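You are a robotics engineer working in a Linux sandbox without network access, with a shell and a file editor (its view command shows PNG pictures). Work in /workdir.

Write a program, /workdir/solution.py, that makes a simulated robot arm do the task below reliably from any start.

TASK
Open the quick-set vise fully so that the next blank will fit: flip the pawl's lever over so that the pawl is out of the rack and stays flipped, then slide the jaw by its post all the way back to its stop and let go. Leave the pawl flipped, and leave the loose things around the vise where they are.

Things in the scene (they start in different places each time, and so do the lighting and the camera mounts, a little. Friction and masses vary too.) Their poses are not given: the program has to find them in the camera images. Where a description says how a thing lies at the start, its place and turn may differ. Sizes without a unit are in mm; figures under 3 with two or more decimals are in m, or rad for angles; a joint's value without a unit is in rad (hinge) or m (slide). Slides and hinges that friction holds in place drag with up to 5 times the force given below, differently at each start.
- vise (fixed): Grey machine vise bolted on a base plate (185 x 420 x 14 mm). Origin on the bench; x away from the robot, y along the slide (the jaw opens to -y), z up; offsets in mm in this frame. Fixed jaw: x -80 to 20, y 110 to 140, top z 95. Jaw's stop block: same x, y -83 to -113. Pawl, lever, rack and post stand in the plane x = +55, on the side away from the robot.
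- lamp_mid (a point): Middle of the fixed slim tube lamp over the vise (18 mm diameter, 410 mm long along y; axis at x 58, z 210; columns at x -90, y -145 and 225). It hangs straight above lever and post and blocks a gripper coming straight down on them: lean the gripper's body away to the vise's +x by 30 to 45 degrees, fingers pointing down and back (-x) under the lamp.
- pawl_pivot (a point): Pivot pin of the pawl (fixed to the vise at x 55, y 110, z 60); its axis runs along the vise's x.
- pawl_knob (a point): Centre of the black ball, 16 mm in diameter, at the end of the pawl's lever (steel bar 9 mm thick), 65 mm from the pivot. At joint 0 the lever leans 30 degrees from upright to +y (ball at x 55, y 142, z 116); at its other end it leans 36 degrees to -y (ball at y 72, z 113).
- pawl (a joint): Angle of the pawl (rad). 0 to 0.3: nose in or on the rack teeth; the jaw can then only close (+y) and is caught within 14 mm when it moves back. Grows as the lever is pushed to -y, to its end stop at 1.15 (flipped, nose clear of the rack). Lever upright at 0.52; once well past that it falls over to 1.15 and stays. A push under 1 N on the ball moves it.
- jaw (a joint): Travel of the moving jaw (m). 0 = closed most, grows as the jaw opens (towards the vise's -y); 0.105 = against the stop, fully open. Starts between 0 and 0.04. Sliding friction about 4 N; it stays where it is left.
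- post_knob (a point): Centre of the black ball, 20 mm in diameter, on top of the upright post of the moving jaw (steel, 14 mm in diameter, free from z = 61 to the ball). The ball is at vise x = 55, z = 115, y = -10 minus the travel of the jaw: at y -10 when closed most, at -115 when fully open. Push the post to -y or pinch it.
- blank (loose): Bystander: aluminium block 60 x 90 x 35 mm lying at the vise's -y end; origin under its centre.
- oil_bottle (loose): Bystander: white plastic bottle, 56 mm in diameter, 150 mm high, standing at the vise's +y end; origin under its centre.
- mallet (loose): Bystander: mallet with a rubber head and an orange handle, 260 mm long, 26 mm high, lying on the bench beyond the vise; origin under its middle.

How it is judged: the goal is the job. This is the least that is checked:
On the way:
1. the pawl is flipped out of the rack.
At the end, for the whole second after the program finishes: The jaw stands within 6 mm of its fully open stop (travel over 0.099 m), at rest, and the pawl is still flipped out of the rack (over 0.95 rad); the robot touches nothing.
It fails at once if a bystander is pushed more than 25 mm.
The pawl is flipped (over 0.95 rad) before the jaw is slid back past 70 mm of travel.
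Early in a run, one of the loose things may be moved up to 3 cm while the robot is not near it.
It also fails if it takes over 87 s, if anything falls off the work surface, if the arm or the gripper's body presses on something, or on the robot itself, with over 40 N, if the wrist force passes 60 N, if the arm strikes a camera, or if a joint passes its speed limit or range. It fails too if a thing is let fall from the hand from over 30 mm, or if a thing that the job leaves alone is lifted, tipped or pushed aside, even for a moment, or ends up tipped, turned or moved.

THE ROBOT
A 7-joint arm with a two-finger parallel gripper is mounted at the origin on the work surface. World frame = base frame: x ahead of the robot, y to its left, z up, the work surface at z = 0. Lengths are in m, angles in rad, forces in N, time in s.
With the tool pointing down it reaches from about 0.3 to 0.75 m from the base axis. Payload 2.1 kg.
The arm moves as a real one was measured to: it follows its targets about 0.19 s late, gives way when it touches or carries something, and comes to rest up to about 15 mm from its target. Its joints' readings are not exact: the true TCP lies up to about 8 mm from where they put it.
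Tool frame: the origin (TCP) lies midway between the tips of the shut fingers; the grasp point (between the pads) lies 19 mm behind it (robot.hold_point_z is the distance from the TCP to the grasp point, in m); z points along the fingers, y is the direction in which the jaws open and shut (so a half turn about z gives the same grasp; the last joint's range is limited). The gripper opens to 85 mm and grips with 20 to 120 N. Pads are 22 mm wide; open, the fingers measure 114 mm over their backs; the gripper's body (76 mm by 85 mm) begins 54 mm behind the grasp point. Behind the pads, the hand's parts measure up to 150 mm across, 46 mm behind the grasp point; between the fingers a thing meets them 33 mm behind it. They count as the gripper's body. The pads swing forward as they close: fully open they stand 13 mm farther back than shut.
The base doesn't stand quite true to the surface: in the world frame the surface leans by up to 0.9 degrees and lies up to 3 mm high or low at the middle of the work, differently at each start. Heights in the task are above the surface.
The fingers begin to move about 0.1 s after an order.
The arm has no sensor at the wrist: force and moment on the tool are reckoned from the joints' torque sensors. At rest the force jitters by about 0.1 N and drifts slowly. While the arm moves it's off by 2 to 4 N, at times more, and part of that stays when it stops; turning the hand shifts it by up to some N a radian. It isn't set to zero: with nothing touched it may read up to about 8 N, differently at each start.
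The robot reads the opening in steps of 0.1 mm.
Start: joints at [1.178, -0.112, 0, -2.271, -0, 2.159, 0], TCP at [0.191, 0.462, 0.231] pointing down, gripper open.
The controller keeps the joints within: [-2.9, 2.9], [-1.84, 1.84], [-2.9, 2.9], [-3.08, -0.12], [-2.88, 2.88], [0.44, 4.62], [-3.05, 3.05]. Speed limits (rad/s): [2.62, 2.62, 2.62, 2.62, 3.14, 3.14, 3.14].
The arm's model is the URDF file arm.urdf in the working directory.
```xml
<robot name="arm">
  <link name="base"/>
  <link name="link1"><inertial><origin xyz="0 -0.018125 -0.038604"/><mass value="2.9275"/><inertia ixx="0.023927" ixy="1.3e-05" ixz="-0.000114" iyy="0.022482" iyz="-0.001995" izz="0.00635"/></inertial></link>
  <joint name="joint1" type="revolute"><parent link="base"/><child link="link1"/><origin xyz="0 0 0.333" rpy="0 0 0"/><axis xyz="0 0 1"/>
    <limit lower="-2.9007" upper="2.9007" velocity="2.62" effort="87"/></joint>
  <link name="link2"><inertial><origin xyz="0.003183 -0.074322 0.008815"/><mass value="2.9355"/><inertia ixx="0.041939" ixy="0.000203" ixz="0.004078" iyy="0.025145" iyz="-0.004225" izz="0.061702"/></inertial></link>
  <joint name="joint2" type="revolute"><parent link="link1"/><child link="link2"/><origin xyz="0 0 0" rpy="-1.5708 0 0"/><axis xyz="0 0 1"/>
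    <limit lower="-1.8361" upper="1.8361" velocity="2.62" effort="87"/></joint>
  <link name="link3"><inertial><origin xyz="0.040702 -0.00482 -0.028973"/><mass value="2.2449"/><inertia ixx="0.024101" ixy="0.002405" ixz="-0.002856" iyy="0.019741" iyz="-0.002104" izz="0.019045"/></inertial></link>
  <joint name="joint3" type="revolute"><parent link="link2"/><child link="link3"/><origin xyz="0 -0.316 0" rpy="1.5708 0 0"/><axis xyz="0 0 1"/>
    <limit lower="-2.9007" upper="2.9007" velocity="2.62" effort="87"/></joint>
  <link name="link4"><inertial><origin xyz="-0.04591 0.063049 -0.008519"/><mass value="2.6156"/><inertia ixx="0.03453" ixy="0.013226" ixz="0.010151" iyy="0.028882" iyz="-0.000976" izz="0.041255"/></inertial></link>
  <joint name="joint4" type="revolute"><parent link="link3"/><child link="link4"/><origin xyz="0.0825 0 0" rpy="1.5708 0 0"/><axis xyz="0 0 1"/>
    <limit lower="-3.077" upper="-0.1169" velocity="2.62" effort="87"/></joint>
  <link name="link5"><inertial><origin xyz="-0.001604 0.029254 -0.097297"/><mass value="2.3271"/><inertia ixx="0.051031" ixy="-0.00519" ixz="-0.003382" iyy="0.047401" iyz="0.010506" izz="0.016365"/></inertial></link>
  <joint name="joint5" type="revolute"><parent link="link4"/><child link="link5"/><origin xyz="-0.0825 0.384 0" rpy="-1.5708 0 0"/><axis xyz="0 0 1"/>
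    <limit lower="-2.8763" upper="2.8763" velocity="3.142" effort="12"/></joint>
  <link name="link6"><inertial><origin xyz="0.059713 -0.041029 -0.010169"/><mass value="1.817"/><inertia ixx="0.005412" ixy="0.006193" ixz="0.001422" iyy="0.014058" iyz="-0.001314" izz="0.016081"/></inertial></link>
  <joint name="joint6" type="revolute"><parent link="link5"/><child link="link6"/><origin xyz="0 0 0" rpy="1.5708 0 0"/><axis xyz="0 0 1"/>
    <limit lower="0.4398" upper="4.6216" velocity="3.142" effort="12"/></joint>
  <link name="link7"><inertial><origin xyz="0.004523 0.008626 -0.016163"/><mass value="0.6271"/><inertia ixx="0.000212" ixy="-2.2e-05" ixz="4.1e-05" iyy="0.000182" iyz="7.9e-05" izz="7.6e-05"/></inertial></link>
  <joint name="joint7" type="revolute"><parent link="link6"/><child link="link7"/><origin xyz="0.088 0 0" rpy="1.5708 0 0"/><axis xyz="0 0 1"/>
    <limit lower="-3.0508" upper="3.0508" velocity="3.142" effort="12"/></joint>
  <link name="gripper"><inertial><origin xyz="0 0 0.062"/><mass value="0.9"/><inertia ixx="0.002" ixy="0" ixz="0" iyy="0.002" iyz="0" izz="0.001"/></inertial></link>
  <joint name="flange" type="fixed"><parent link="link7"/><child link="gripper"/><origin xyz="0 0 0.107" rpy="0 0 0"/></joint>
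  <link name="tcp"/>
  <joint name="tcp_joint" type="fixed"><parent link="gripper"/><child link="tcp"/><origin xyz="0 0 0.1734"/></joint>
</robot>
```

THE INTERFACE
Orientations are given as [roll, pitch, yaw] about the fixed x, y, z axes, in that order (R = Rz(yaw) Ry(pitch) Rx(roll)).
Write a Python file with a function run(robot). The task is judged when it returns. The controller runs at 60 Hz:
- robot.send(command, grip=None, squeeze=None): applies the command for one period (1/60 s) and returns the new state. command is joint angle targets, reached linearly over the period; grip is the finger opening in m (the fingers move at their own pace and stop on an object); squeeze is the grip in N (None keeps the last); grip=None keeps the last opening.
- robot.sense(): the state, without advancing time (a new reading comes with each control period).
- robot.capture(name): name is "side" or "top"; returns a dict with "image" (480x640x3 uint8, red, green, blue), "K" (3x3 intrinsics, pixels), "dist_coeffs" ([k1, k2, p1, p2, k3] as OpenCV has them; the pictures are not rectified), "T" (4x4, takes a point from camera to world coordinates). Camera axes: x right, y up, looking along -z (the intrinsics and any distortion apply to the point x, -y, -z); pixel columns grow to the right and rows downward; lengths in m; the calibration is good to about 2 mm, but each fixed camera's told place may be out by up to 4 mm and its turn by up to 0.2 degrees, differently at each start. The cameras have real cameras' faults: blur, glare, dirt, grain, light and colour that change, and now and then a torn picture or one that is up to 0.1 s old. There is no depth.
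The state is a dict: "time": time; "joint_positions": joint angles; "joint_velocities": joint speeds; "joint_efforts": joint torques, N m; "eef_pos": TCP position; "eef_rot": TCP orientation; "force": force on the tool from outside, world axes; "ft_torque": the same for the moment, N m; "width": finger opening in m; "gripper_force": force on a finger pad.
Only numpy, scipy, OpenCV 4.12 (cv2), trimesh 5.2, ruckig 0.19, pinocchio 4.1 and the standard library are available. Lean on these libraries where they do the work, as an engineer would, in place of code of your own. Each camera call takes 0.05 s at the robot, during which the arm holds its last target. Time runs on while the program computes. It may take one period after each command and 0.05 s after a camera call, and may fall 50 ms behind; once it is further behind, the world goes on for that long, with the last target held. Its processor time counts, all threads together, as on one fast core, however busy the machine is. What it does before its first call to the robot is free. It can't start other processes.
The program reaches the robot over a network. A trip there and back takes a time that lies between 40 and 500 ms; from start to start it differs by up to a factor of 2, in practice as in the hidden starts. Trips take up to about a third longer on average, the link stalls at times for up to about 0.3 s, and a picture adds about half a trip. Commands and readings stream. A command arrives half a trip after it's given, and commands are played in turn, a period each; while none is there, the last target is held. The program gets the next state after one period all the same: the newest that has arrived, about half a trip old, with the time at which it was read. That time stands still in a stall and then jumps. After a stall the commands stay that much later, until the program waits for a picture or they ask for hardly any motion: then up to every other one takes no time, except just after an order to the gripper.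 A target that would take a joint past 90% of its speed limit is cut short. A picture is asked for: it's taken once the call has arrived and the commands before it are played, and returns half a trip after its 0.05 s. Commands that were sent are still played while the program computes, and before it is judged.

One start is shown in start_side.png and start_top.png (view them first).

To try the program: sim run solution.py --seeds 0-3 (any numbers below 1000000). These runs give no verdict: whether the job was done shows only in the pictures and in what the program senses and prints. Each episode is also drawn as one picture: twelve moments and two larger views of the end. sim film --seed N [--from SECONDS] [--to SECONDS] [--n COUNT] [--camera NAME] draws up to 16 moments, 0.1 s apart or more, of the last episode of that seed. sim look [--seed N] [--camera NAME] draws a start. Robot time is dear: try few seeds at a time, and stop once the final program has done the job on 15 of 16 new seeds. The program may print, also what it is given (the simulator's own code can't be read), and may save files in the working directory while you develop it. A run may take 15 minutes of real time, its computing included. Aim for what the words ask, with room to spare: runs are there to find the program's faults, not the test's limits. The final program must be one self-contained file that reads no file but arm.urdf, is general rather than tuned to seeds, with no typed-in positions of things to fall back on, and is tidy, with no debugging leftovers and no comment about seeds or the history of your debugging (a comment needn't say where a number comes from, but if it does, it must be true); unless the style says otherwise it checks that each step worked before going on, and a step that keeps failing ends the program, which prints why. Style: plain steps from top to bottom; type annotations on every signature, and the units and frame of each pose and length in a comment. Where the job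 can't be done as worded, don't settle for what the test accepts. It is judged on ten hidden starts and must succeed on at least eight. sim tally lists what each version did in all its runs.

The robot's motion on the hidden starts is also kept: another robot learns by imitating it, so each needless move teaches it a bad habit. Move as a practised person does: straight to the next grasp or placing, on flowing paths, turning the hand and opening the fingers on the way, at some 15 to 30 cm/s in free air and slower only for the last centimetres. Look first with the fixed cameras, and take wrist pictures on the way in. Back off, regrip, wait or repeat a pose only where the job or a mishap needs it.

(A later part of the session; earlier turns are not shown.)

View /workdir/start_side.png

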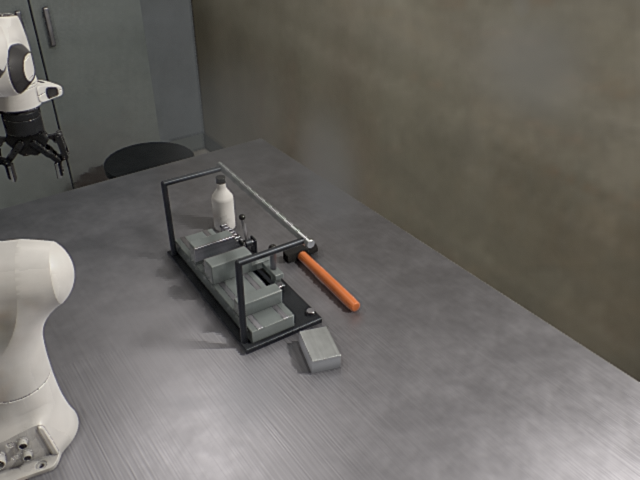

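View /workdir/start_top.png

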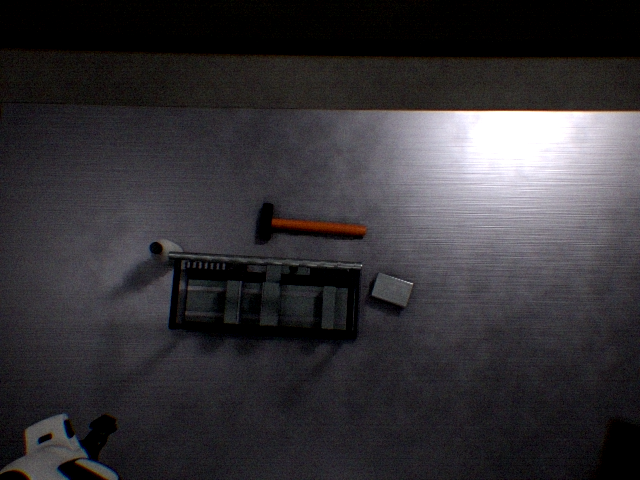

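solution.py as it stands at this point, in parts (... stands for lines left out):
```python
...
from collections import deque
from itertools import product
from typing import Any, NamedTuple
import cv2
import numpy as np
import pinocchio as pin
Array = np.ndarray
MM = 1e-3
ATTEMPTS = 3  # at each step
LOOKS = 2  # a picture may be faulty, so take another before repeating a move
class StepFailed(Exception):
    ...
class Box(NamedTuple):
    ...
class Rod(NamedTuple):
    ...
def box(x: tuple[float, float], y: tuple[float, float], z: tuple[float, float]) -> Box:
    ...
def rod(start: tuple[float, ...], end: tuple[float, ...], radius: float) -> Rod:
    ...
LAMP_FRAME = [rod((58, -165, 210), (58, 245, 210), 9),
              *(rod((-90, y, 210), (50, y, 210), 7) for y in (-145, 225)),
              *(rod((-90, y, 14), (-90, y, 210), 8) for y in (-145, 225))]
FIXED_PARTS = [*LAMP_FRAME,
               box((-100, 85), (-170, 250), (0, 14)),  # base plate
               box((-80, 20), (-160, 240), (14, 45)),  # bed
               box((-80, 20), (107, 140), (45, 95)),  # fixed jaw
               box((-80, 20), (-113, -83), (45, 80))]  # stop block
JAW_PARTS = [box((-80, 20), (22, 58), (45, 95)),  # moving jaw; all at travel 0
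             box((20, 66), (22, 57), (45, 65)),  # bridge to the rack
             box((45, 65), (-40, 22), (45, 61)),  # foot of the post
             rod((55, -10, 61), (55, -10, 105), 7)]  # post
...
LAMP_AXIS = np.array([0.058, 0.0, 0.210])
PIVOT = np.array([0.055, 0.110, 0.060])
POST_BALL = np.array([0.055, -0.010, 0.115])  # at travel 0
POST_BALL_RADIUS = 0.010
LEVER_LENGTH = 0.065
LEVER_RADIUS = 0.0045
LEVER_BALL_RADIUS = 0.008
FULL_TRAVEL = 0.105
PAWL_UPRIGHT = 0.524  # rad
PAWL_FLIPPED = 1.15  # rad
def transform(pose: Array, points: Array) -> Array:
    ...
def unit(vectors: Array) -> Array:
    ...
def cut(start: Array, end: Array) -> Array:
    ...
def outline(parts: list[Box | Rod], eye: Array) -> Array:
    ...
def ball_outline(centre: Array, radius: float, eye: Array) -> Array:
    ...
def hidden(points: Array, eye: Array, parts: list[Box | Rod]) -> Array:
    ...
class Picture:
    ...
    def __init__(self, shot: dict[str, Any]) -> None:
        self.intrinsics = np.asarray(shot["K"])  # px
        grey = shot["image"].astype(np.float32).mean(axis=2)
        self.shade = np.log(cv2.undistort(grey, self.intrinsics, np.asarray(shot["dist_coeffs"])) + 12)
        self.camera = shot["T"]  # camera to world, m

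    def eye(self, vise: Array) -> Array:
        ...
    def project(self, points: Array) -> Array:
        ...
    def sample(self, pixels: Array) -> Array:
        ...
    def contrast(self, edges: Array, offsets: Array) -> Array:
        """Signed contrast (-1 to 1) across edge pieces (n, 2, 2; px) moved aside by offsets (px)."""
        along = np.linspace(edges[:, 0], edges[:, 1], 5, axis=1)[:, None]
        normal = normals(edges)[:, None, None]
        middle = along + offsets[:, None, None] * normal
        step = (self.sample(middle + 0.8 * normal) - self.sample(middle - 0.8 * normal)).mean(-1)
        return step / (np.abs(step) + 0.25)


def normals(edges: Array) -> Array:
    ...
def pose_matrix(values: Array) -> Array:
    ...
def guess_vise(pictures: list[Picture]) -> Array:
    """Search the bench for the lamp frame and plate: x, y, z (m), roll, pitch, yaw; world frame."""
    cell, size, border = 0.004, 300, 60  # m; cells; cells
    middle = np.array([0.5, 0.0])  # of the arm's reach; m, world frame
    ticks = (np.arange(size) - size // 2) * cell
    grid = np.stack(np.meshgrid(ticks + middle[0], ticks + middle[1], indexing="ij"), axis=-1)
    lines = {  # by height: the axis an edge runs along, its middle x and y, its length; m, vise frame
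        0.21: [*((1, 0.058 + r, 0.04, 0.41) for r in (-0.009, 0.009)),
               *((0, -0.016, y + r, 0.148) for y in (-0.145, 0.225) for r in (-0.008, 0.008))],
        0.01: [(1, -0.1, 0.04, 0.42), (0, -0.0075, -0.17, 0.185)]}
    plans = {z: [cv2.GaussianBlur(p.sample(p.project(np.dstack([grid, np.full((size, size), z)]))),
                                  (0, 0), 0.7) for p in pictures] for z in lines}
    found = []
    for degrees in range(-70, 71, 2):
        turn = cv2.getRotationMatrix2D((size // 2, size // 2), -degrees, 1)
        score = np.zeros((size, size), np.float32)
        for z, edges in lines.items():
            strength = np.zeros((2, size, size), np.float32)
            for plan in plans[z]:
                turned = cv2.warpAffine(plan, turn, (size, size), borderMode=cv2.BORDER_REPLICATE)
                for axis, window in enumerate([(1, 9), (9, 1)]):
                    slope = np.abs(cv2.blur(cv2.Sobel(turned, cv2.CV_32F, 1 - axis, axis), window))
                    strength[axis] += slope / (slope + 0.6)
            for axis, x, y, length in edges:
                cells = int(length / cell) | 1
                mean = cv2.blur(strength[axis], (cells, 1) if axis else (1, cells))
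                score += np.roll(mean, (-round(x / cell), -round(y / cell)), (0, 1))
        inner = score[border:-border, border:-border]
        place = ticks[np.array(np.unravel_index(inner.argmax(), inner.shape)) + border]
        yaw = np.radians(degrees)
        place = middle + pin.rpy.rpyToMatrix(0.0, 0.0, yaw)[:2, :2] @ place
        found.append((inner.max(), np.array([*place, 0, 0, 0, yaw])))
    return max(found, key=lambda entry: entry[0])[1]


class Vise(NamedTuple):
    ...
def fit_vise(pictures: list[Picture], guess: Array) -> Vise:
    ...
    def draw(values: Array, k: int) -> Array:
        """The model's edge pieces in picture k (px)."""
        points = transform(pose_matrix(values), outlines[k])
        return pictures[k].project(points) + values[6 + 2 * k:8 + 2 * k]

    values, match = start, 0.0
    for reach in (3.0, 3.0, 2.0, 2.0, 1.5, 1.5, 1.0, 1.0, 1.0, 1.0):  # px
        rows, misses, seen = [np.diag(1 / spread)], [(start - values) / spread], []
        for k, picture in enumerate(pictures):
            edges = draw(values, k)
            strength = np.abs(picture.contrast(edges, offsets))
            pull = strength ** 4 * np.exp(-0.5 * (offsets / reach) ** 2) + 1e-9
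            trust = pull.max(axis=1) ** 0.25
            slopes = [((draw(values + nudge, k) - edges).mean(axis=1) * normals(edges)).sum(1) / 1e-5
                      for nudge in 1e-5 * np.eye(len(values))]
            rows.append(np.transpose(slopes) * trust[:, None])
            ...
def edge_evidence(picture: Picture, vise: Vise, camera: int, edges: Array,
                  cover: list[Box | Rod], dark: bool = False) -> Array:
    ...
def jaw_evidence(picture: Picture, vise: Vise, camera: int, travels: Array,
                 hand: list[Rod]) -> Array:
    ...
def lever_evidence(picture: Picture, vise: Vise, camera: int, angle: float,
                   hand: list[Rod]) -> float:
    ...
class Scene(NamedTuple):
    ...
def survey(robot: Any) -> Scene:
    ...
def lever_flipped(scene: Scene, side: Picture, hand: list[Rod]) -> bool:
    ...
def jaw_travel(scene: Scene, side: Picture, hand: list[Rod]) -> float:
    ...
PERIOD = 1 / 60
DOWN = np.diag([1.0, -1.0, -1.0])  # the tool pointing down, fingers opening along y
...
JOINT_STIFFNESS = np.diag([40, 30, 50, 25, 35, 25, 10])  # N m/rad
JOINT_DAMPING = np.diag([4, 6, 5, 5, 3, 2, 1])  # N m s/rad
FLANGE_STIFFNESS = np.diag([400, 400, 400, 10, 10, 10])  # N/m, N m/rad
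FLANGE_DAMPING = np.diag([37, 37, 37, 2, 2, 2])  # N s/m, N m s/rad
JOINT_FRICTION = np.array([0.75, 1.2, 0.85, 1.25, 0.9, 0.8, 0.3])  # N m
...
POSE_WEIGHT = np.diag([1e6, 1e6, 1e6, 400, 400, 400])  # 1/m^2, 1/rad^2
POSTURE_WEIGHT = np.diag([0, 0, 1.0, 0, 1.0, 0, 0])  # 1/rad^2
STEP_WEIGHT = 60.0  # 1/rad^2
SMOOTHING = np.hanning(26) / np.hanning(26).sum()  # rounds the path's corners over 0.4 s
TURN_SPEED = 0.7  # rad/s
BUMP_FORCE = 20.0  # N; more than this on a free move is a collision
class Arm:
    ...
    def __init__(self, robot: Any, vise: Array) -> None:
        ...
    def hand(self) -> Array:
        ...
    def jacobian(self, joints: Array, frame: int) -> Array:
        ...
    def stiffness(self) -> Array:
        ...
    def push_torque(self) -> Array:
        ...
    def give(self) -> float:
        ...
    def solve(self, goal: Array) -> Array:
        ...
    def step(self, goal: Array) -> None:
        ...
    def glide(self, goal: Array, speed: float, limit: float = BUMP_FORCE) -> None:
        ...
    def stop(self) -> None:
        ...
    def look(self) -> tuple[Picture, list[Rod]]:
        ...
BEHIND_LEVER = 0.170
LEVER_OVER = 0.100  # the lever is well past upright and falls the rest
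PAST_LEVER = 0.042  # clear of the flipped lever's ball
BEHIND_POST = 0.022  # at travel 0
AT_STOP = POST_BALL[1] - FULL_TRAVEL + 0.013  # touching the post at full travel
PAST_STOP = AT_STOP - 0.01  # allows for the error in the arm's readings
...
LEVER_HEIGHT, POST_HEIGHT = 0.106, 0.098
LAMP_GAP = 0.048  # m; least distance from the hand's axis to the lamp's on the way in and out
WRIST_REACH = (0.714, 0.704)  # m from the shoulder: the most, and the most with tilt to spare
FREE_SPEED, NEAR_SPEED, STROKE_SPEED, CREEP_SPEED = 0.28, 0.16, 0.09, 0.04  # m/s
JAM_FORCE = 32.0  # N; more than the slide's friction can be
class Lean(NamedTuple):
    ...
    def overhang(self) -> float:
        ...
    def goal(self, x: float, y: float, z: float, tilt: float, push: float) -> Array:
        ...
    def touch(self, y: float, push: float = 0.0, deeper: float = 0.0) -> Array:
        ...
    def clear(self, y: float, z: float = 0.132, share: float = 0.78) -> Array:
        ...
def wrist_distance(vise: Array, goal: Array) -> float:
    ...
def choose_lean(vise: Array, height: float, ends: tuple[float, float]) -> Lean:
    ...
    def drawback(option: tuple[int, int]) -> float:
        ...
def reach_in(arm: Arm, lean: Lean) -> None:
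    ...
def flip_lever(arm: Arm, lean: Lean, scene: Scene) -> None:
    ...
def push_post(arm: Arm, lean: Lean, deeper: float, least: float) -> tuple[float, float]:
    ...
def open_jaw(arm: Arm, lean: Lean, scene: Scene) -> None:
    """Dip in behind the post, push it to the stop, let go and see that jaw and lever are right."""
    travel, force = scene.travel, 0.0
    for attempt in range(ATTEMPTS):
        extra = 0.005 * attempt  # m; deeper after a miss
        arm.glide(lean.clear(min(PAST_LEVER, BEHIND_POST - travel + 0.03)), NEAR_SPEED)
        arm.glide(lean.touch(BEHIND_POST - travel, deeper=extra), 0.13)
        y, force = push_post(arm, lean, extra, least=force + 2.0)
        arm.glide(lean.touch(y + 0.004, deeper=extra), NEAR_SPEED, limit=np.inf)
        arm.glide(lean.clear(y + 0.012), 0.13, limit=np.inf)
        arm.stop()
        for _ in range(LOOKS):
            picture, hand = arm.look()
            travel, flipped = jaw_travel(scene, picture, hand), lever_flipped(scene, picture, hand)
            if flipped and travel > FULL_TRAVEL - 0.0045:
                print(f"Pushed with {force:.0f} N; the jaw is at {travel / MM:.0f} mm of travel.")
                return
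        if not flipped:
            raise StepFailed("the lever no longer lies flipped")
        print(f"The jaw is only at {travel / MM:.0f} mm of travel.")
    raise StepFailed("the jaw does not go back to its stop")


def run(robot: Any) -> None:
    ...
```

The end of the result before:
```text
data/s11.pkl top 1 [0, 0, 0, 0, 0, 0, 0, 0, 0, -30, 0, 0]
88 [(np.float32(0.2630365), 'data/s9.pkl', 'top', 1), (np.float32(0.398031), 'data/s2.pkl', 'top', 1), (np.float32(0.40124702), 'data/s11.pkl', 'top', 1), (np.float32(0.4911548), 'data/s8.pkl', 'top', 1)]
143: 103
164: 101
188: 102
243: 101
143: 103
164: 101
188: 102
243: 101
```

```bash
cd /workdir; python - <<'E'
import pickle,cv2,numpy as np
rows=[]
for s in (11,8):
    d=pickle.load(open(f'data/s{s}.pkl','rb'))['top'];a,b=[c['image'][:,:,::-1] for c in d[:2]]
    rows.append(np.hstack([a,b,np.clip(128+3*(a.astype(int)-b),0,255).astype(np.uint8)]))
cv2.imwrite('pics/p.png',np.vstack(rows))
E
```

View /workdir/pics/p.png

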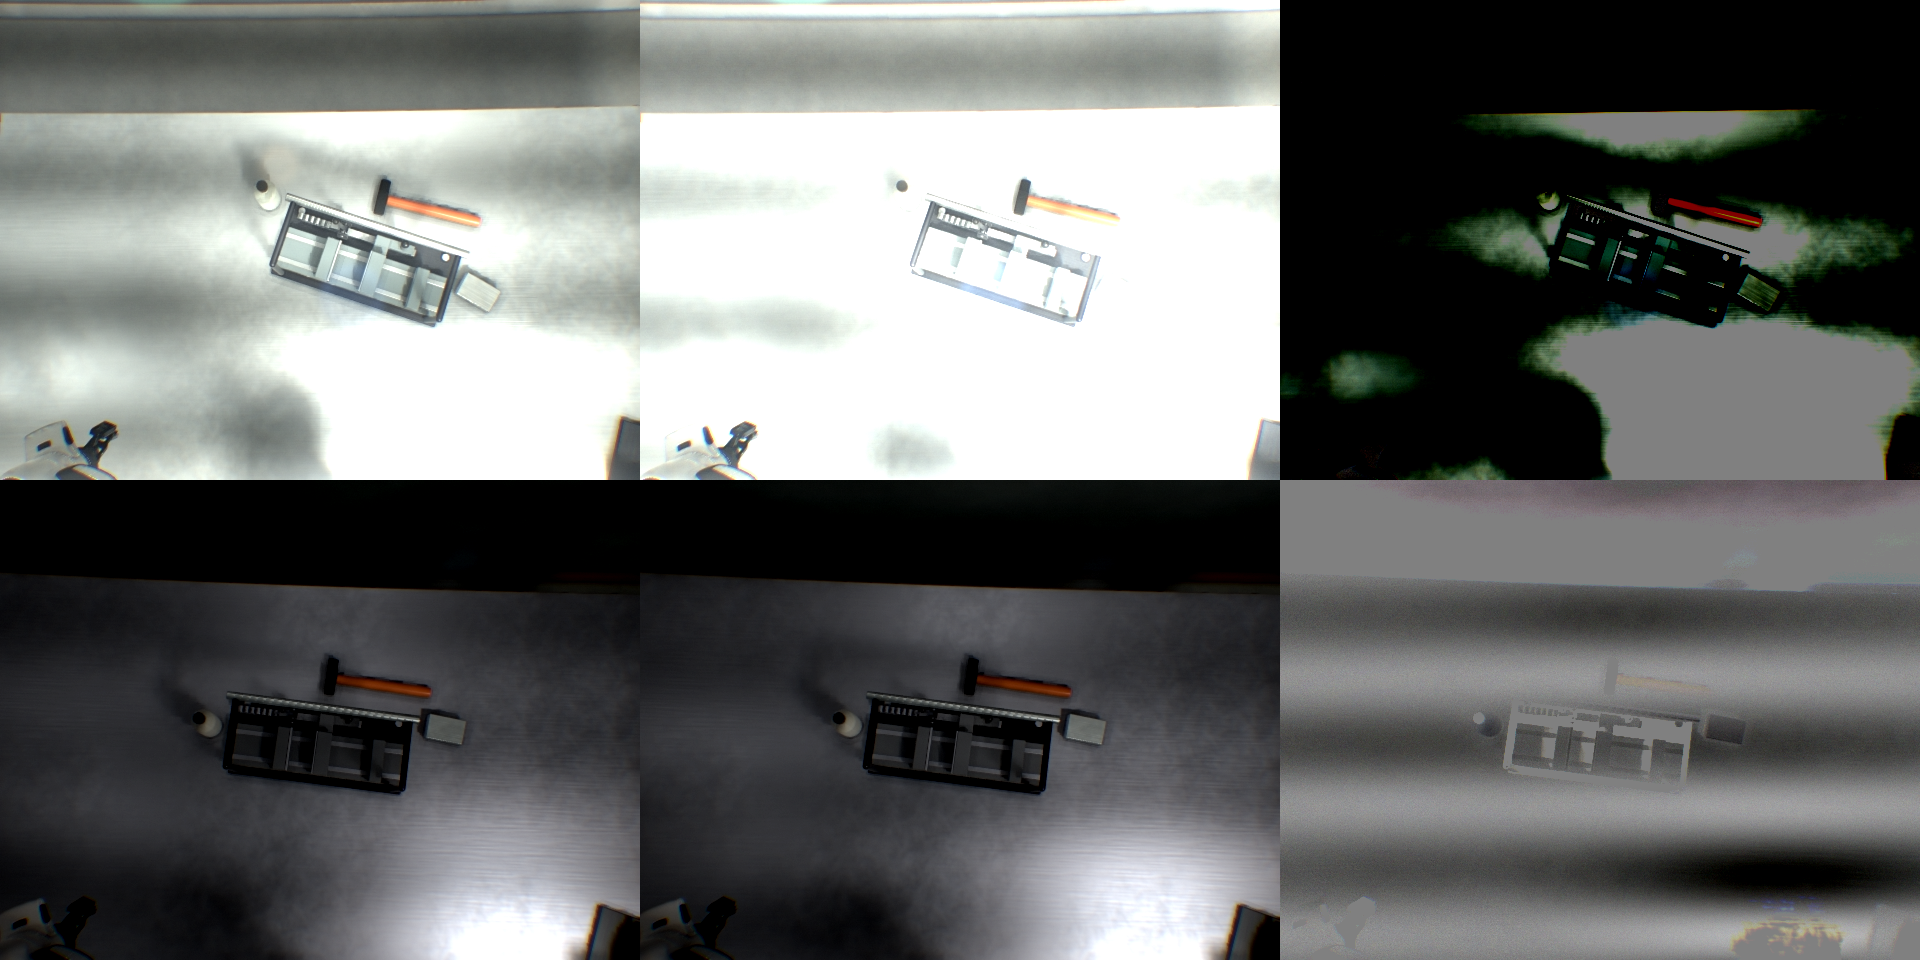

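```bash
cd /workdir; python - <<'E'
s=open('solution.py').read()
def rep(a,b):
    global s
    assert a in s,a
    s=s.replace(a,b)
rep('''        self.shade = np.log(cv2.undistort(grey, self.intrinsics, np.asarray(shot["dist_coeffs"])) + 12)
''','''        grey = cv2.undistort(grey, self.intrinsics, np.asarray(shot["dist_coeffs"]))
        self.shade = np.log(grey + 12)
''')
rep('"""Signed contrast (-1 to 1) across edge pieces (n, 2, 2; px) moved aside by offsets (px)."""','"""Signed contrast (-1 to 1) across edge pieces (n, 2, 2; px) at side offsets (px)."""')
rep("# by height: the axis an edge runs along, its middle x and y, its length; m, vise frame","# by height: the axis of an edge, its middle x and y, its length; m, vise frame")
rep('''            slopes = [((draw(values + nudge, k) - edges).mean(axis=1) * normals(edges)).sum(1) / 1e-5
                      for nudge in 1e-5 * np.eye(len(values))]
            rows.append(np.transpose(slopes) * trust[:, None])''','''            moves = [((draw(values + nudge, k) - edges).mean(axis=1) * normals(edges)).sum(axis=1)
                     for nudge in 1e-5 * np.eye(len(values))]
            rows.append(np.transpose(moves) / 1e-5 * trust[:, None])''')
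rep('"the lever no longer lies flipped"','"the lever does not lie flipped after the push"')
open('solution.py','w').write(s)
E
cat solution.py | sed -n 1,330p
```

```bash
cd /workdir; sed -n '331,$p' solution.py; OMP_NUM_THREADS=1 python dev/offline.py | cut -c1-170 | grep -E "^(4|8|11|10[0-3]) "
```

```text
"""Open the quick-set vise: flip the pawl's lever, then push the jaw's post back to the stop.

Both strokes are made with the shut fingers, the hand leaning in under the lamp.
Lengths are in m, angles in rad, forces in N and times in s unless a comment says otherwise.
World frame: the robot's base. Vise frame: origin on the bench, x away from the robot,
y along the slide (the jaw opens to -y), z up.
"""
from collections import deque
from itertools import product
from typing import Any, NamedTuple

import cv2
import numpy as np
import pinocchio as pin

Array = np.ndarray
MM = 1e-3
ATTEMPTS = 3  # at each step
LOOKS = 2  # a picture may be faulty, so take another before repeating a move


class StepFailed(Exception):
    """A step did not work; the message says why."""


# ---------------------------------------------------------------- the vise's shape

class Box(NamedTuple):
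    low: Array  # corners, m, vise frame
    high: Array


class Rod(NamedTuple):
    start: Array  # ends of the axis, m, vise frame
    end: Array
    radius: float  # m


def box(x: tuple[float, float], y: tuple[float, float], z: tuple[float, float]) -> Box:
    """A box from its extents (mm, vise frame)."""
    return Box(*np.array([x, y, z]).T * MM)


def rod(start: tuple[float, ...], end: tuple[float, ...], radius: float) -> Rod:
    """A rod from its ends and radius (mm, vise frame)."""
    return Rod(np.array(start) * MM, np.array(end) * MM, radius * MM)


LAMP_FRAME = [rod((58, -165, 210), (58, 245, 210), 9),
              *(rod((-90, y, 210), (50, y, 210), 7) for y in (-145, 225)),
              *(rod((-90, y, 14), (-90, y, 210), 8) for y in (-145, 225))]
FIXED_PARTS = [*LAMP_FRAME,
               box((-100, 85), (-170, 250), (0, 14)),  # base plate
               box((-80, 20), (-160, 240), (14, 45)),  # bed
               box((-80, 20), (107, 140), (45, 95)),  # fixed jaw
               box((-80, 20), (-113, -83), (45, 80))]  # stop block
JAW_PARTS = [box((-80, 20), (22, 58), (45, 95)),  # moving jaw; all at travel 0
             box((20, 66), (22, 57), (45, 65)),  # bridge to the rack
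             box((45, 65), (-40, 22), (45, 61)),  # foot of the post
             rod((55, -10, 61), (55, -10, 105), 7)]  # post

# Points and lengths: m, vise frame.
LAMP_AXIS = np.array([0.058, 0.0, 0.210])
PIVOT = np.array([0.055, 0.110, 0.060])
POST_BALL = np.array([0.055, -0.010, 0.115])  # at travel 0
POST_BALL_RADIUS = 0.010
LEVER_LENGTH = 0.065
LEVER_RADIUS = 0.0045
LEVER_BALL_RADIUS = 0.008
FULL_TRAVEL = 0.105
PAWL_UPRIGHT = 0.524  # rad
PAWL_FLIPPED = 1.15  # rad


def transform(pose: Array, points: Array) -> Array:
    """Apply a 4x4 pose to points (..., 3; m)."""
    return points @ pose[:3, :3].T + pose[:3, 3]


def unit(vectors: Array) -> Array:
    """Vectors scaled to length 1."""
    return vectors / np.linalg.norm(vectors, axis=-1, keepdims=True)


def cut(start: Array, end: Array) -> Array:
    """Cut a line into edge pieces about 20 mm long: (n, 2 ends, 3; m)."""
    knots = np.linspace(start, end, max(1, round(np.linalg.norm(end - start) / 0.02)) + 1)
    return np.stack([knots[:-1], knots[1:]], axis=1)


def outline(parts: list[Box | Rod], eye: Array) -> Array:
    """Edge pieces of the parts that face an eye and that none of them hides (m, vise frame)."""
    pieces = []
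    for part in parts:
        if isinstance(part, Rod):
            aside = part.radius * unit(np.cross(part.end - part.start, eye - part.start))
            pieces += [cut(part.start + s * aside, part.end + s * aside) for s in (-1, 1)]
        else:
            corners = np.array(list(product(*zip(part.low, part.high))))
            pieces += [cut(corners[i], corners[i + bit])
                       for bit in (1, 2, 4) for i in range(8) if not i & bit]
    edges = np.concatenate(pieces)
    return edges[~hidden(edges.mean(axis=1), eye, parts)]


def ball_outline(centre: Array, radius: float, eye: Array) -> Array:
    """Edge pieces round a ball as an eye sees it (m, vise frame)."""
    right = unit(np.cross(centre - eye, [1.0, 0.0, 0.0]))
    up = unit(np.cross(centre - eye, right))
    turn = np.linspace(0, 2 * np.pi, 11)[:, None]
    knots = centre + radius * (np.cos(turn) * right + np.sin(turn) * up)
    return np.stack([knots[:-1], knots[1:]], axis=1)


def hidden(points: Array, eye: Array, parts: list[Box | Rod]) -> Array:
    """Which points (..., 3) lie behind one of the parts for an eye (m, vise frame)."""
    ray = unit(eye - points)
    covered = np.zeros(points.shape[:-1], bool)
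    for part in parts:
        if isinstance(part, Rod):
            axis, offset = part.end - part.start, points - part.start
            across = axis - (ray @ axis)[..., None] * ray
            share = np.clip((offset * across).sum(-1) / (across * across).sum(-1), 0, 1)
            gap = share[..., None] * axis - offset
            ahead = (gap * ray).sum(-1)
            miss = np.linalg.norm(gap - ahead[..., None] * ray, axis=-1)
            covered |= (miss < part.radius + MM) & (ahead > 2.5 * part.radius)
        else:
            low, high = (part.low + MM - points) / ray, (part.high - MM - points) / ray
            enter, leave = np.minimum(low, high).max(-1), np.maximum(low, high).min(-1)
            covered |= leave > np.maximum(enter, 0)
    return covered


# ---------------------------------------------------------------- seeing

class Picture:
    """An undistorted picture as log brightness, in which an edge's contrast outlasts shade."""

    def __init__(self, shot: dict[str, Any]) -> None:
        self.intrinsics = np.asarray(shot["K"])  # px
        grey = shot["image"].astype(np.float32).mean(axis=2)
        grey = cv2.undistort(grey, self.intrinsics, np.asarray(shot["dist_coeffs"]))
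        self.shade = np.log(grey + 12)
        self.camera = shot["T"]  # camera to world, m

    def eye(self, vise: Array) -> Array:
        """The camera's place (m, vise frame) for a vise pose (vise to world)."""
        return transform(np.linalg.inv(vise), self.camera[:3, 3])

    def project(self, points: Array) -> Array:
        """Pixels (..., 2) of points (..., 3; m, world frame)."""
        local = transform(np.linalg.inv(self.camera), points)
        flat = local[..., :2] / local[..., 2:] * [-1, 1]
        return flat * np.diag(self.intrinsics)[:2] + self.intrinsics[:2, 2]

    def sample(self, pixels: Array) -> Array:
        """Log brightness at pixels (n, ..., 2)."""
        grid = pixels.astype(np.float32).reshape(len(pixels), -1, 2)
        values = cv2.remap(self.shade, grid, None, cv2.INTER_LINEAR,
                           borderMode=cv2.BORDER_REPLICATE)
        return values.reshape(pixels.shape[:-1])

    def contrast(self, edges: Array, offsets: Array) -> Array:
        """Signed contrast (-1 to 1) across edge pieces (n, 2, 2; px) at side offsets (px)."""
        along = np.linspace(edges[:, 0], edges[:, 1], 5, axis=1)[:, None]
        normal = normals(edges)[:, None, None]
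        middle = along + offsets[:, None, None] * normal
        step = (self.sample(middle + 0.8 * normal) - self.sample(middle - 0.8 * normal)).mean(-1)
        return step / (np.abs(step) + 0.25)


def normals(edges: Array) -> Array:
    """Unit normals (n, 2) of edge pieces (n, 2 ends, 2; px)."""
    return unit(edges[:, 1] - edges[:, 0])[:, ::-1] * [1, -1]


def pose_matrix(values: Array) -> Array:
    """4x4 pose from x, y, z (m), roll, pitch, yaw (rad)."""
    return pin.SE3(pin.rpy.rpyToMatrix(*values[3:6]), values[:3].copy()).homogeneous


def guess_vise(pictures: list[Picture]) -> Array:
    """Search the bench for the lamp frame and plate: x, y, z (m), roll, pitch, yaw; world frame."""
    cell, size, border = 0.004, 300, 60  # m; cells; cells
    middle = np.array([0.5, 0.0])  # of the arm's reach; m, world frame
    ticks = (np.arange(size) - size // 2) * cell
    grid = np.stack(np.meshgrid(ticks + middle[0], ticks + middle[1], indexing="ij"), axis=-1)
    lines = {  # by height: the axis of an edge, its middle x and y, its length; m, vise frame
        0.21: [*((1, 0.058 + r, 0.04, 0.41) for r in (-0.009, 0.009)),
               *((0, -0.016, y + r, 0.148) for y in (-0.145, 0.225) for r in (-0.008, 0.008))],
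        0.01: [(1, -0.1, 0.04, 0.42), (0, -0.0075, -0.17, 0.185)]}
    plans = {z: [cv2.GaussianBlur(p.sample(p.project(np.dstack([grid, np.full((size, size), z)]))),
                                  (0, 0), 0.7) for p in pictures] for z in lines}
    found = []
    for degrees in range(-70, 71, 2):
        turn = cv2.getRotationMatrix2D((size // 2, size // 2), -degrees, 1)
        score = np.zeros((size, size), np.float32)
        for z, edges in lines.items():
            strength = np.zeros((2, size, size), np.float32)
            for plan in plans[z]:
                turned = cv2.warpAffine(plan, turn, (size, size), borderMode=cv2.BORDER_REPLICATE)
                for axis, window in enumerate([(1, 9), (9, 1)]):
                    slope = np.abs(cv2.blur(cv2.Sobel(turned, cv2.CV_32F, 1 - axis, axis), window))
                    strength[axis] += slope / (slope + 0.6)
            for axis, x, y, length in edges:
                cells = int(length / cell) | 1
                mean = cv2.blur(strength[axis], (cells, 1) if axis else (1, cells))
                score += np.roll(mean, (-round(x / cell), -round(y / cell)), (0, 1))
        inner = score[border:-border, border:-border]
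        place = ticks[np.array(np.unravel_index(inner.argmax(), inner.shape)) + border]
        yaw = np.radians(degrees)
        place = middle + pin.rpy.rpyToMatrix(0.0, 0.0, yaw)[:2, :2] @ place
        found.append((inner.max(), np.array([*place, 0, 0, 0, yaw])))
    return max(found, key=lambda entry: entry[0])[1]


class Vise(NamedTuple):
    pose: Array  # vise to world, m
    shifts: Array  # px, for each camera: takes up the error of its told pose
    match: float  # share of the model's edges that the pictures show


def fit_vise(pictures: list[Picture], guess: Array) -> Vise:
    """From a guess (m, rad; world frame), pull the model's edges onto those in the pictures."""
    start = np.concatenate([guess, np.zeros(4)])  # pose (m, rad; world frame), two shifts (px)
    spread = np.array([1, 1, 0.0015, 0.004, 0.004, 1, 0.7, 0.7, 0.7, 0.7])
    offsets = np.arange(-8, 8.1, 0.5)  # px
    outlines = [outline(FIXED_PARTS, p.eye(pose_matrix(guess))) for p in pictures]

    def draw(values: Array, k: int) -> Array:
        """The model's edge pieces in picture k (px)."""
        points = transform(pose_matrix(values), outlines[k])
        return pictures[k].project(points) + values[6 + 2 * k:8 + 2 * k]

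    values, match = start, 0.0
    for reach in (3.0, 3.0, 2.0, 2.0, 1.5, 1.5, 1.0, 1.0, 1.0, 1.0):  # px
        rows, misses, seen = [np.diag(1 / spread)], [(start - values) / spread], []
        for k, picture in enumerate(pictures):
            edges = draw(values, k)
            strength = np.abs(picture.contrast(edges, offsets))
            pull = strength ** 4 * np.exp(-0.5 * (offsets / reach) ** 2) + 1e-9
            trust = pull.max(axis=1) ** 0.25
            moves = [((draw(values + nudge, k) - edges).mean(axis=1) * normals(edges)).sum(axis=1)
                     for nudge in 1e-5 * np.eye(len(values))]
            rows.append(np.transpose(moves) / 1e-5 * trust[:, None])
            misses.append(pull @ offsets / pull.sum(axis=1) * trust)
            seen.append(np.mean(np.abs(offsets[strength.argmax(axis=1)]) <= 1))
        values = values + np.linalg.lstsq(np.vstack(rows), np.concatenate(misses), rcond=None)[0]
        match = float(np.mean(seen))
    return Vise(pose_matrix(values), values[6:].reshape(2, 2), match)


def edge_evidence(picture: Picture, vise: Vise, camera: int, edges: Array,
                  cover: list[Box | Rod], dark: bool = False) -> Array:
    """How well each set of edge pieces (..., n, 2, 3; m, vise frame) shows, where not covered.

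    dark: the pieces go round a black ball, so only a step from dark to light counts.
    """
    pixels = picture.project(transform(vise.pose, edges.reshape(-1, 2, 3))) + vise.shifts[camera]
    contrast = picture.contrast(pixels, np.zeros(1)).reshape(edges.shape[:-2])
    strength = contrast if dark else np.abs(contrast) - 0.2
    return (strength * ~hidden(edges.mean(axis=-2), picture.eye(vise.pose), cover)).sum(axis=-1)


def jaw_evidence(picture: Picture, vise: Vise, camera: int, travels: Array,
                 hand: list[Rod]) -> Array:
    """How well the picture shows the jaw at each travel (m)."""
    eye, cover = picture.eye(vise.pose), [*FIXED_PARTS, *hand]
    slide = travels[:, None, None, None] * np.array([0, -1, 0])
    middle = eye - slide.mean(axis=0).ravel()
    parts = outline(JAW_PARTS, middle) + slide
    ball = ball_outline(POST_BALL, POST_BALL_RADIUS, middle) + slide
    return (edge_evidence(picture, vise, camera, parts, cover)
            + edge_evidence(picture, vise, camera, ball, cover, dark=True))


def lever_evidence(picture: Picture, vise: Vise, camera: int, angle: float,
                   hand: list[Rod]) -> float:
    """How well the picture shows the pawl's lever at a pawl angle (rad)."""
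    eye, cover = picture.eye(vise.pose), [*FIXED_PARTS, *hand]
    along = np.array([0, np.sin(PAWL_UPRIGHT - angle), np.cos(PAWL_UPRIGHT - angle)])
    bar = outline([Rod(PIVOT + 0.015 * along, PIVOT + 0.055 * along, LEVER_RADIUS)], eye)
    ball = ball_outline(PIVOT + LEVER_LENGTH * along, LEVER_BALL_RADIUS, eye)
    return float(edge_evidence(picture, vise, camera, bar, cover)
                 + edge_evidence(picture, vise, camera, ball, cover, dark=True))


class Scene(NamedTuple):
    vise: Vise
    side: Picture  # as the vise was found
    pawl: float  # rad
    travel: float  # m


def survey(robot: Any) -> Scene:
    """Find the vise, its lever and its jaw with the fixed cameras."""
    for _ in range(ATTEMPTS):
        pictures = [Picture(robot.capture(name)) for name in ("side", "top")]
        vise = fit_vise(pictures, guess_vise(pictures))
        if vise.match > 0.28:
            break
    else:
        raise StepFailed(f"the vise was not found: {vise.match:.0%} of its edges match")
    travels, angles = np.arange(0, 0.042, MM), np.arange(0, 0.31, 0.025)
    jaw = sum(jaw_evidence(p, vise, k, travels, []) for k, p in enumerate(pictures))
    lever = [sum(lever_evidence(p, vise, k, angle, []) for k, p in enumerate(pictures))
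             for angle in angles]
    return Scene(vise, pictures[0], angles[np.argmax(lever)], travels[np.argmax(jaw)])


def lever_flipped(scene: Scene, side: Picture, hand: list[Rod]) -> bool:
    """Whether a new side picture shows the lever gone from its first place and lying flipped."""
    now, before = (lever_evidence(p, scene.vise, 0, PAWL_FLIPPED, hand)
                   - lever_evidence(p, scene.vise, 0, scene.pawl, hand) for p in (side, scene.side))
    return now - before > 4.0


def jaw_travel(scene: Scene, side: Picture, hand: list[Rod]) -> float:
    """The jaw's travel (m) in a new side picture."""
    travels = np.arange(0, FULL_TRAVEL + 0.004, MM)
    now, before = (jaw_evidence(p, scene.vise, 0, travels, hand) for p in (side, scene.side))
    background = np.where(np.abs(travels - scene.travel) > 0.012, before, np.median(before))
    return float(travels[np.argmax(now - background)])


# ---------------------------------------------------------------- the arm

PERIOD = 1 / 60
DOWN = np.diag([1.0, -1.0, -1.0])  # the tool pointing down, fingers opening along y
```

```text
# The arm acts as joint springs plus a spring at the flange, with friction in its joints.
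JOINT_STIFFNESS = np.diag([40, 30, 50, 25, 35, 25, 10])  # N m/rad
JOINT_DAMPING = np.diag([4, 6, 5, 5, 3, 2, 1])  # N m s/rad
FLANGE_STIFFNESS = np.diag([400, 400, 400, 10, 10, 10])  # N/m, N m/rad
FLANGE_DAMPING = np.diag([37, 37, 37, 2, 2, 2])  # N s/m, N m s/rad
JOINT_FRICTION = np.array([0.75, 1.2, 0.85, 1.25, 0.9, 0.8, 0.3])  # N m
# Inverse kinematics keeps joints 3 and 5 near zero, away from the wrist's singular poses.
POSE_WEIGHT = np.diag([1e6, 1e6, 1e6, 400, 400, 400])  # 1/m^2, 1/rad^2
POSTURE_WEIGHT = np.diag([0, 0, 1.0, 0, 1.0, 0, 0])  # 1/rad^2
STEP_WEIGHT = 60.0  # 1/rad^2
SMOOTHING = np.hanning(26) / np.hanning(26).sum()  # rounds the path's corners over 0.4 s
TURN_SPEED = 0.7  # rad/s
BUMP_FORCE = 20.0  # N; more than this on a free move is a collision


class Arm:
    """Streams smooth hand motions, leading the targets by what the soft arm would lag.

    A goal is 7 numbers in the vise frame: the TCP (m), the hand's turn away from DOWN
    (rotation vector, rad) and the force with which it pushes to -y (N).
    """

    def __init__(self, robot: Any, vise: Array) -> None:
        self.robot, self.vise = robot, vise  # vise to world, m
        self.model = pin.buildModelFromUrdf("arm.urdf")
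        self.data = self.model.createData()
        self.tcp, self.flange = self.model.getFrameId("tcp"), self.model.getFrameId("gripper")
        self.state = robot.sense()
        self.idle_force = np.array(self.state["force"])  # N, world frame
        self.force = np.zeros(3)  # on the hand, smoothed; N, vise frame
        self.joints = np.array(self.state["joint_positions"])
        self.speeds, self.torque = np.zeros(7), np.zeros(7)
        hand = self.hand()
        start = np.concatenate([hand[:3, 3], pin.log3(hand[:3, :3] @ DOWN), [0.0]])
        self.goals = deque([start] * len(SMOOTHING), maxlen=len(SMOOTHING))

    def hand(self) -> Array:
        """The measured tool pose (tool to vise, m)."""
        pin.framesForwardKinematics(self.model, self.data, np.array(self.state["joint_positions"]))
        return np.linalg.inv(self.vise) @ self.data.oMf[self.tcp].homogeneous

    def jacobian(self, joints: Array, frame: int) -> Array:
        """A frame's Jacobian (world axes) at joint angles (rad)."""
        return pin.computeFrameJacobian(self.model, self.data, joints, frame,
                                        pin.LOCAL_WORLD_ALIGNED)

    def stiffness(self) -> Array:
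        """Joint stiffness matrix at the present target (N m/rad)."""
        flange = self.jacobian(self.joints, self.flange)
        return JOINT_STIFFNESS + flange.T @ FLANGE_STIFFNESS @ flange

    def push_torque(self) -> Array:
        """Joint torques (N m) for 1 N at the TCP to the vise's -y."""
        return -self.vise[:3, 1] @ self.jacobian(self.joints, self.tcp)[:3]

    def give(self) -> float:
        """How far the TCP gives way along the slide (m/N)."""
        torque = self.push_torque()
        return float(torque @ np.linalg.solve(self.stiffness(), torque))

    def solve(self, goal: Array) -> Array:
        """Joint angles (rad) for a goal close to the last one."""
        position = transform(self.vise, goal[:3])
        rotation = self.vise[:3, :3] @ pin.exp3(goal[3:6]) @ DOWN
        joints = self.joints
        for _ in range(3):
            pin.framesForwardKinematics(self.model, self.data, joints)
            now = self.data.oMf[self.tcp]
            miss = np.concatenate([position - now.translation, pin.log3(rotation @ now.rotation.T)])
            slopes = self.jacobian(joints, self.tcp)
            joints = joints + np.linalg.solve(
                slopes.T @ POSE_WEIGHT @ slopes + POSTURE_WEIGHT + STEP_WEIGHT * np.eye(7),
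                slopes.T @ POSE_WEIGHT @ miss - POSTURE_WEIGHT @ joints)
        return joints

    def step(self, goal: Array) -> None:
        """Move on for one period, fingers shut."""
        self.goals.append(goal)
        smooth = SMOOTHING @ np.array(self.goals)
        joints = self.solve(smooth)
        speeds = (joints - self.joints) / PERIOD
        flange = self.jacobian(joints, self.flange)
        torque = (pin.crba(self.model, self.data, joints) @ (speeds - self.speeds) / PERIOD
                  + (JOINT_DAMPING + flange.T @ FLANGE_DAMPING @ flange) @ speeds
                  + JOINT_FRICTION * np.tanh(speeds / 0.02)
                  + smooth[6] * self.push_torque())
        self.joints, self.speeds = joints, speeds
        self.torque += 0.35 * (torque - self.torque)
        lead = np.linalg.solve(self.stiffness(), self.torque)
        self.state = self.robot.send(joints + lead, grip=0.0, squeeze=30.0)
        force = (self.state["force"] - self.idle_force) @ self.vise[:3, :3]
        self.force += 0.15 * (force - self.force)

    def glide(self, goal: Array, speed: float, limit: float = BUMP_FORCE) -> None:
        """Head for a goal at a speed (m/s), flowing on into the next move; limit: force (N)."""
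        start = self.goals[-1]
        duration = max(np.linalg.norm(goal[:3] - start[:3]) / speed,
                       np.linalg.norm(goal[3:6] - start[3:6]) / TURN_SPEED,
                       abs(goal[6] - start[6]) / 60.0, PERIOD)
        for between in np.linspace(start, goal, round(duration / PERIOD) + 1)[1:]:
            self.step(between)
            if np.linalg.norm(self.force) > limit:
                raise StepFailed(f"the hand ran into something with over {limit:.0f} N")

    def stop(self) -> None:
        """Let the last move run out."""
        for _ in range(len(SMOOTHING) + 2):
            self.step(self.goals[-1])

    def look(self) -> tuple[Picture, list[Rod]]:
        """A side picture, and the hand's rough shape (m, vise frame), which hides part of it."""
        picture = Picture(self.robot.capture("side"))
        self.state = self.robot.sense()
        hand = self.hand()
        shape = [rod((0, 0, -8), (0, 0, -70), 17), rod((0, 0, -110), (0, 0, -330), 47),
                 *(rod((0, s * 15, -50), (0, s * 50, -90), 18) for s in (-1, 1))]  # tool frame
        return picture, [Rod(transform(hand, r.start), transform(hand, r.end), r.radius)
                         for r in shape]


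# ---------------------------------------------------------------- where the hand goes

# Places along the slide for the middle of the shut fingers: y, m, vise frame.
BEHIND_LEVER = 0.170
LEVER_OVER = 0.100  # the lever is well past upright and falls the rest
PAST_LEVER = 0.042  # clear of the flipped lever's ball
BEHIND_POST = 0.022  # at travel 0
AT_STOP = POST_BALL[1] - FULL_TRAVEL + 0.013  # touching the post at full travel
PAST_STOP = AT_STOP - 0.01  # allows for the error in the arm's readings
# Heights of the TCP at which the pads, not the links behind them, meet the balls: m, vise frame.
LEVER_HEIGHT, POST_HEIGHT = 0.106, 0.098
LAMP_GAP = 0.048  # m; least distance from the hand's axis to the lamp's on the way in and out
WRIST_REACH = (0.714, 0.704)  # m from the shoulder: the most, and the most with tilt to spare

FREE_SPEED, NEAR_SPEED, STROKE_SPEED, CREEP_SPEED = 0.28, 0.16, 0.09, 0.04  # m/s
JAM_FORCE = 32.0  # N; more than the slide's friction can be


class Lean(NamedTuple):
    """How the hand leans in under the lamp for one stroke."""
    tilt: float  # rad; its body to the vise's +x
    sway: float  # rad; its body to the vise's +y, which can spare reach
    height: float  # of the TCP; m, vise frame

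    def overhang(self) -> float:
        """How far (m) the fingers lead the TCP to -y at the height of the balls."""
        return 0.02 * max(0.0, -np.tan(self.sway))

    def goal(self, x: float, y: float, z: float, tilt: float, push: float) -> Array:
        """The arm's goal for the TCP at x, z and the fingers at y (m, vise frame)."""
        turn = pin.log3(pin.rpy.rpyToMatrix(-self.sway, tilt, 0.0))
        return np.array([x, y + self.overhang(), z, *turn, push])

    def touch(self, y: float, push: float = 0.0, deeper: float = 0.0) -> Array:
        """Fingers across the plane of lever and post at y (m, vise frame), pushing (N).

        The more tilt, the farther the tips may go through the plane; deeper (m) adds to that.
        """
        x = np.interp(np.degrees(self.tilt), (25, 45), (0.052, 0.046))
        return self.goal(x - deeper, y, self.height, self.tilt, push)

    def clear(self, y: float, z: float = 0.132, share: float = 0.78) -> Array:
        """Fingers at y drawn out to height z (m, vise frame) with a share of the tilt left.

        The hand's axis passes the lamp no closer than it does at the touch.
        """
        to_lamp = LAMP_AXIS - self.touch(y)[:3]
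        gap = max(to_lamp[2] * np.sin(self.tilt) - to_lamp[0] * np.cos(self.tilt), LAMP_GAP)
        tilt = share * self.tilt
        x = LAMP_AXIS[0] + (gap - (LAMP_AXIS[2] - z) * np.sin(tilt)) / np.cos(tilt)
        return self.goal(x, y, z, tilt, 0.0)


def wrist_distance(vise: Array, goal: Array) -> float:
    """How far (m) from the shoulder the wrist must be for a goal; lengths from arm.urdf."""
    up = vise[:3, :3] @ pin.exp3(goal[3:6])[:, 2]
    to_axis = transform(vise, goal[:3]) + (0.1734 + 0.107) * up - [0, 0, 0.333]
    along = to_axis @ up
    return float(np.hypot(along, np.sqrt(to_axis @ to_axis - along ** 2) - 0.088))


def choose_lean(vise: Array, height: float, ends: tuple[float, float]) -> Lean:
    """The best lean within reach for a stroke at a height between two y (m, vise frame).

    Best is 40 degrees of tilt and no sway; under 30 degrees is the last resort.
    """
    def drawback(option: tuple[int, int]) -> float:
        tilt, sway = option  # degrees
        return ((40 - tilt) / 6) ** 2 + 3 * max(0, 30 - tilt) + (sway / 12) ** 2

    for option in sorted(product(range(18, 41), range(-20, 21, 5)), key=drawback):
        lean = Lean(*np.radians(option), height)
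        reach = np.interp(option[0], (30, 36), WRIST_REACH)
        if all(wrist_distance(vise, goal(y)) < reach
               for y in ends for goal in (lean.touch, lean.clear)):
            return lean
    raise StepFailed("the vise stands too far away to lean in under the lamp")


# ---------------------------------------------------------------- the steps

def reach_in(arm: Arm, lean: Lean) -> None:
    """Swing over the lamp and down its far side, towards the lever."""
    above = lean.clear(BEHIND_LEVER, LAMP_AXIS[2] + 0.062, 0.2)
    above[0] = LAMP_AXIS[0] + 0.025
    rise = 0.6 * arm.goals[-1] + 0.4 * above
    rise[2] = above[2]
    arm.glide(rise, FREE_SPEED)
    arm.glide(above, FREE_SPEED)
    arm.glide(lean.clear(BEHIND_LEVER, LAMP_AXIS[2], 0.38), 0.23)
    arm.glide(lean.clear(BEHIND_LEVER, 0.165, 0.6), 0.2)


def flip_lever(arm: Arm, lean: Lean, scene: Scene) -> None:
    """Sweep the lever past upright, lift the fingers clear and see that it lies flipped."""
    for attempt in range(ATTEMPTS):
        extra = 0.006 * attempt  # m; deeper and farther after a miss
        arm.glide(lean.clear(BEHIND_LEVER), NEAR_SPEED)
        arm.glide(lean.touch(BEHIND_LEVER - 0.004, deeper=extra), 0.13)
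        arm.glide(lean.touch(LEVER_OVER - extra, deeper=extra), STROKE_SPEED)
        arm.glide(lean.clear(LEVER_OVER - 0.004), NEAR_SPEED)
        arm.stop()
        if any(lever_flipped(scene, *arm.look()) for _ in range(LOOKS)):
            return
        print("The lever is not flipped.")
    raise StepFailed("the lever does not stay flipped")


def push_post(arm: Arm, lean: Lean, deeper: float, least: float) -> tuple[float, float]:
    """Push to -y until the hand stalls at the stop with over least (N), jams or misses.

    Returns where the fingers got to (y, m, vise frame) and the force there (N).
    """
    target = arm.goals[-1][1] - lean.overhang()  # m; leads the hand by what the arm gives way
    idle, steady_load = arm.force[1], 0.0  # N
    mark_y, mark_load = np.inf, 0.0  # where the hand last made headway, and the force then
    while True:
        load = arm.force[1] - idle
        steady_load += 0.03 * (load - steady_load)
        hand_y = arm.hand()[1, 3] - lean.overhang()
        if hand_y < mark_y - 0.0015:
            mark_y, mark_load = hand_y, load
        stalled = hand_y < AT_STOP + 0.02 and load > max(mark_load + 3.5, least)
        if stalled or load > JAM_FORCE or hand_y < AT_STOP - 0.025:
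            return hand_y, load
        give = arm.give()
        y = max(target + give * steady_load, PAST_STOP)
        arm.step(lean.touch(y, (y - target) / give, deeper))
        target -= PERIOD * np.clip(2.5 * (y - PAST_STOP), CREEP_SPEED, STROKE_SPEED)


def open_jaw(arm: Arm, lean: Lean, scene: Scene) -> None:
    """Dip in behind the post, push it to the stop, let go and see that jaw and lever are right."""
    travel, force = scene.travel, 0.0
    for attempt in range(ATTEMPTS):
        extra = 0.005 * attempt  # m; deeper after a miss
        arm.glide(lean.clear(min(PAST_LEVER, BEHIND_POST - travel + 0.03)), NEAR_SPEED)
        arm.glide(lean.touch(BEHIND_POST - travel, deeper=extra), 0.13)
        y, force = push_post(arm, lean, extra, least=force + 2.0)
        arm.glide(lean.touch(y + 0.004, deeper=extra), NEAR_SPEED, limit=np.inf)
        arm.glide(lean.clear(y + 0.012), 0.13, limit=np.inf)
        arm.stop()
        for _ in range(LOOKS):
            picture, hand = arm.look()
            travel, flipped = jaw_travel(scene, picture, hand), lever_flipped(scene, picture, hand)
            if flipped and travel > FULL_TRAVEL - 0.0045:
                print(f"Pushed with {force:.0f} N; the jaw is at {travel / MM:.0f} mm of travel.")
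                return
        if not flipped:
            raise StepFailed("the lever does not lie flipped after the push")
        print(f"The jaw is only at {travel / MM:.0f} mm of travel.")
    raise StepFailed("the jaw does not go back to its stop")


def run(robot: Any) -> None:
    """Look, reach in, flip the lever, open the jaw."""
    try:
        scene = survey(robot)
        lever_lean = choose_lean(scene.vise.pose, LEVER_HEIGHT, (BEHIND_LEVER, LEVER_OVER))
        post_lean = choose_lean(scene.vise.pose, POST_HEIGHT, (PAST_LEVER, PAST_STOP))
        print(f"Vise at {scene.vise.pose[:2, 3].round(3)} m, jaw at {scene.travel / MM:.0f} mm; "
              f"leaning {np.degrees(lever_lean.tilt):.0f} degrees at the lever, "
              f"{np.degrees(post_lean.tilt):.0f} at the post.")
        arm = Arm(robot, scene.vise.pose)
        reach_in(arm, lever_lean)
        flip_lever(arm, lever_lean, scene)
        open_jaw(arm, post_lean, scene)
        print("Done: the pawl is flipped and the jaw is at its stop.")
    except StepFailed as failure:
        print(f"Stopped: {failure}.")
4 [0.6  0.06] 4 [ 30. -20.  28.   0.] T 9.4 F 16 tr 105 {'lamp': 3, 'frame': 19, 'jaw': 23, 'brk': 24, 'bottle': 71, 'arm': 88, 'fball': 16} v 1.10 cv 1.25 q4 -0.76 q6 1.
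8 [ 0.58 -0.03] -6 [ 33. -15.  32.   0.] T 10.0 F 24 tr 105 {'lamp': 10, 'frame': 26, 'jaw': 23, 'brk': 24, 'bottle': 64, 'arm': 100, 'fball': 17} v 1.05 cv 1.50 q4 -0.84
11 [ 0.58 -0.1 ] -19 [ 31. -15.  32.  -5.] T 10.3 F 23 tr 105 {'lamp': 8, 'frame': 25, 'jaw': 24, 'brk': 24, 'bottle': 65, 'arm': 98, 'fball': 17} v 1.12 cv 1.56 q4 -0.81
100 [0.62 0.08] 0 [ 21. -20.  22. -10.] T 9.8 F 19 tr 105 {'lamp': -8, 'frame': 7, 'jaw': 23, 'brk': 25, 'bottle': 72, 'arm': 87, 'fball': 19} v 1.25 cv 2.11 q4 -0.74 q6 
101 [0.6  0.06] -34 [ 30. -20.  38. -10.] T 10.6 F 23 tr 105 {'lamp': 3, 'frame': 33, 'jaw': 23, 'brk': 23, 'bottle': 70, 'arm': 75, 'fball': 17} v 1.10 cv 2.02 q4 -0.78 
102 [ 0.6  -0.16] 29 [40.  0. 35. 20.] T 10.8 F 33 tr 105 {'lamp': 10, 'frame': 39, 'jaw': 25, 'brk': 24, 'bottle': 39, 'arm': 60, 'fball': 14} v 0.83 cv 1.45 q4 -0.89 q6
103 [0.6  0.06] 40 [40.  0. 32. 15.] T 8.9 F 15 tr 105 {'lamp': 8, 'frame': 36, 'jaw': 25, 'brk': 24, 'bottle': 38, 'arm': 75, 'fball': 19} v 0.97 cv 1.53 q4 -0.85 q6 1.3
```

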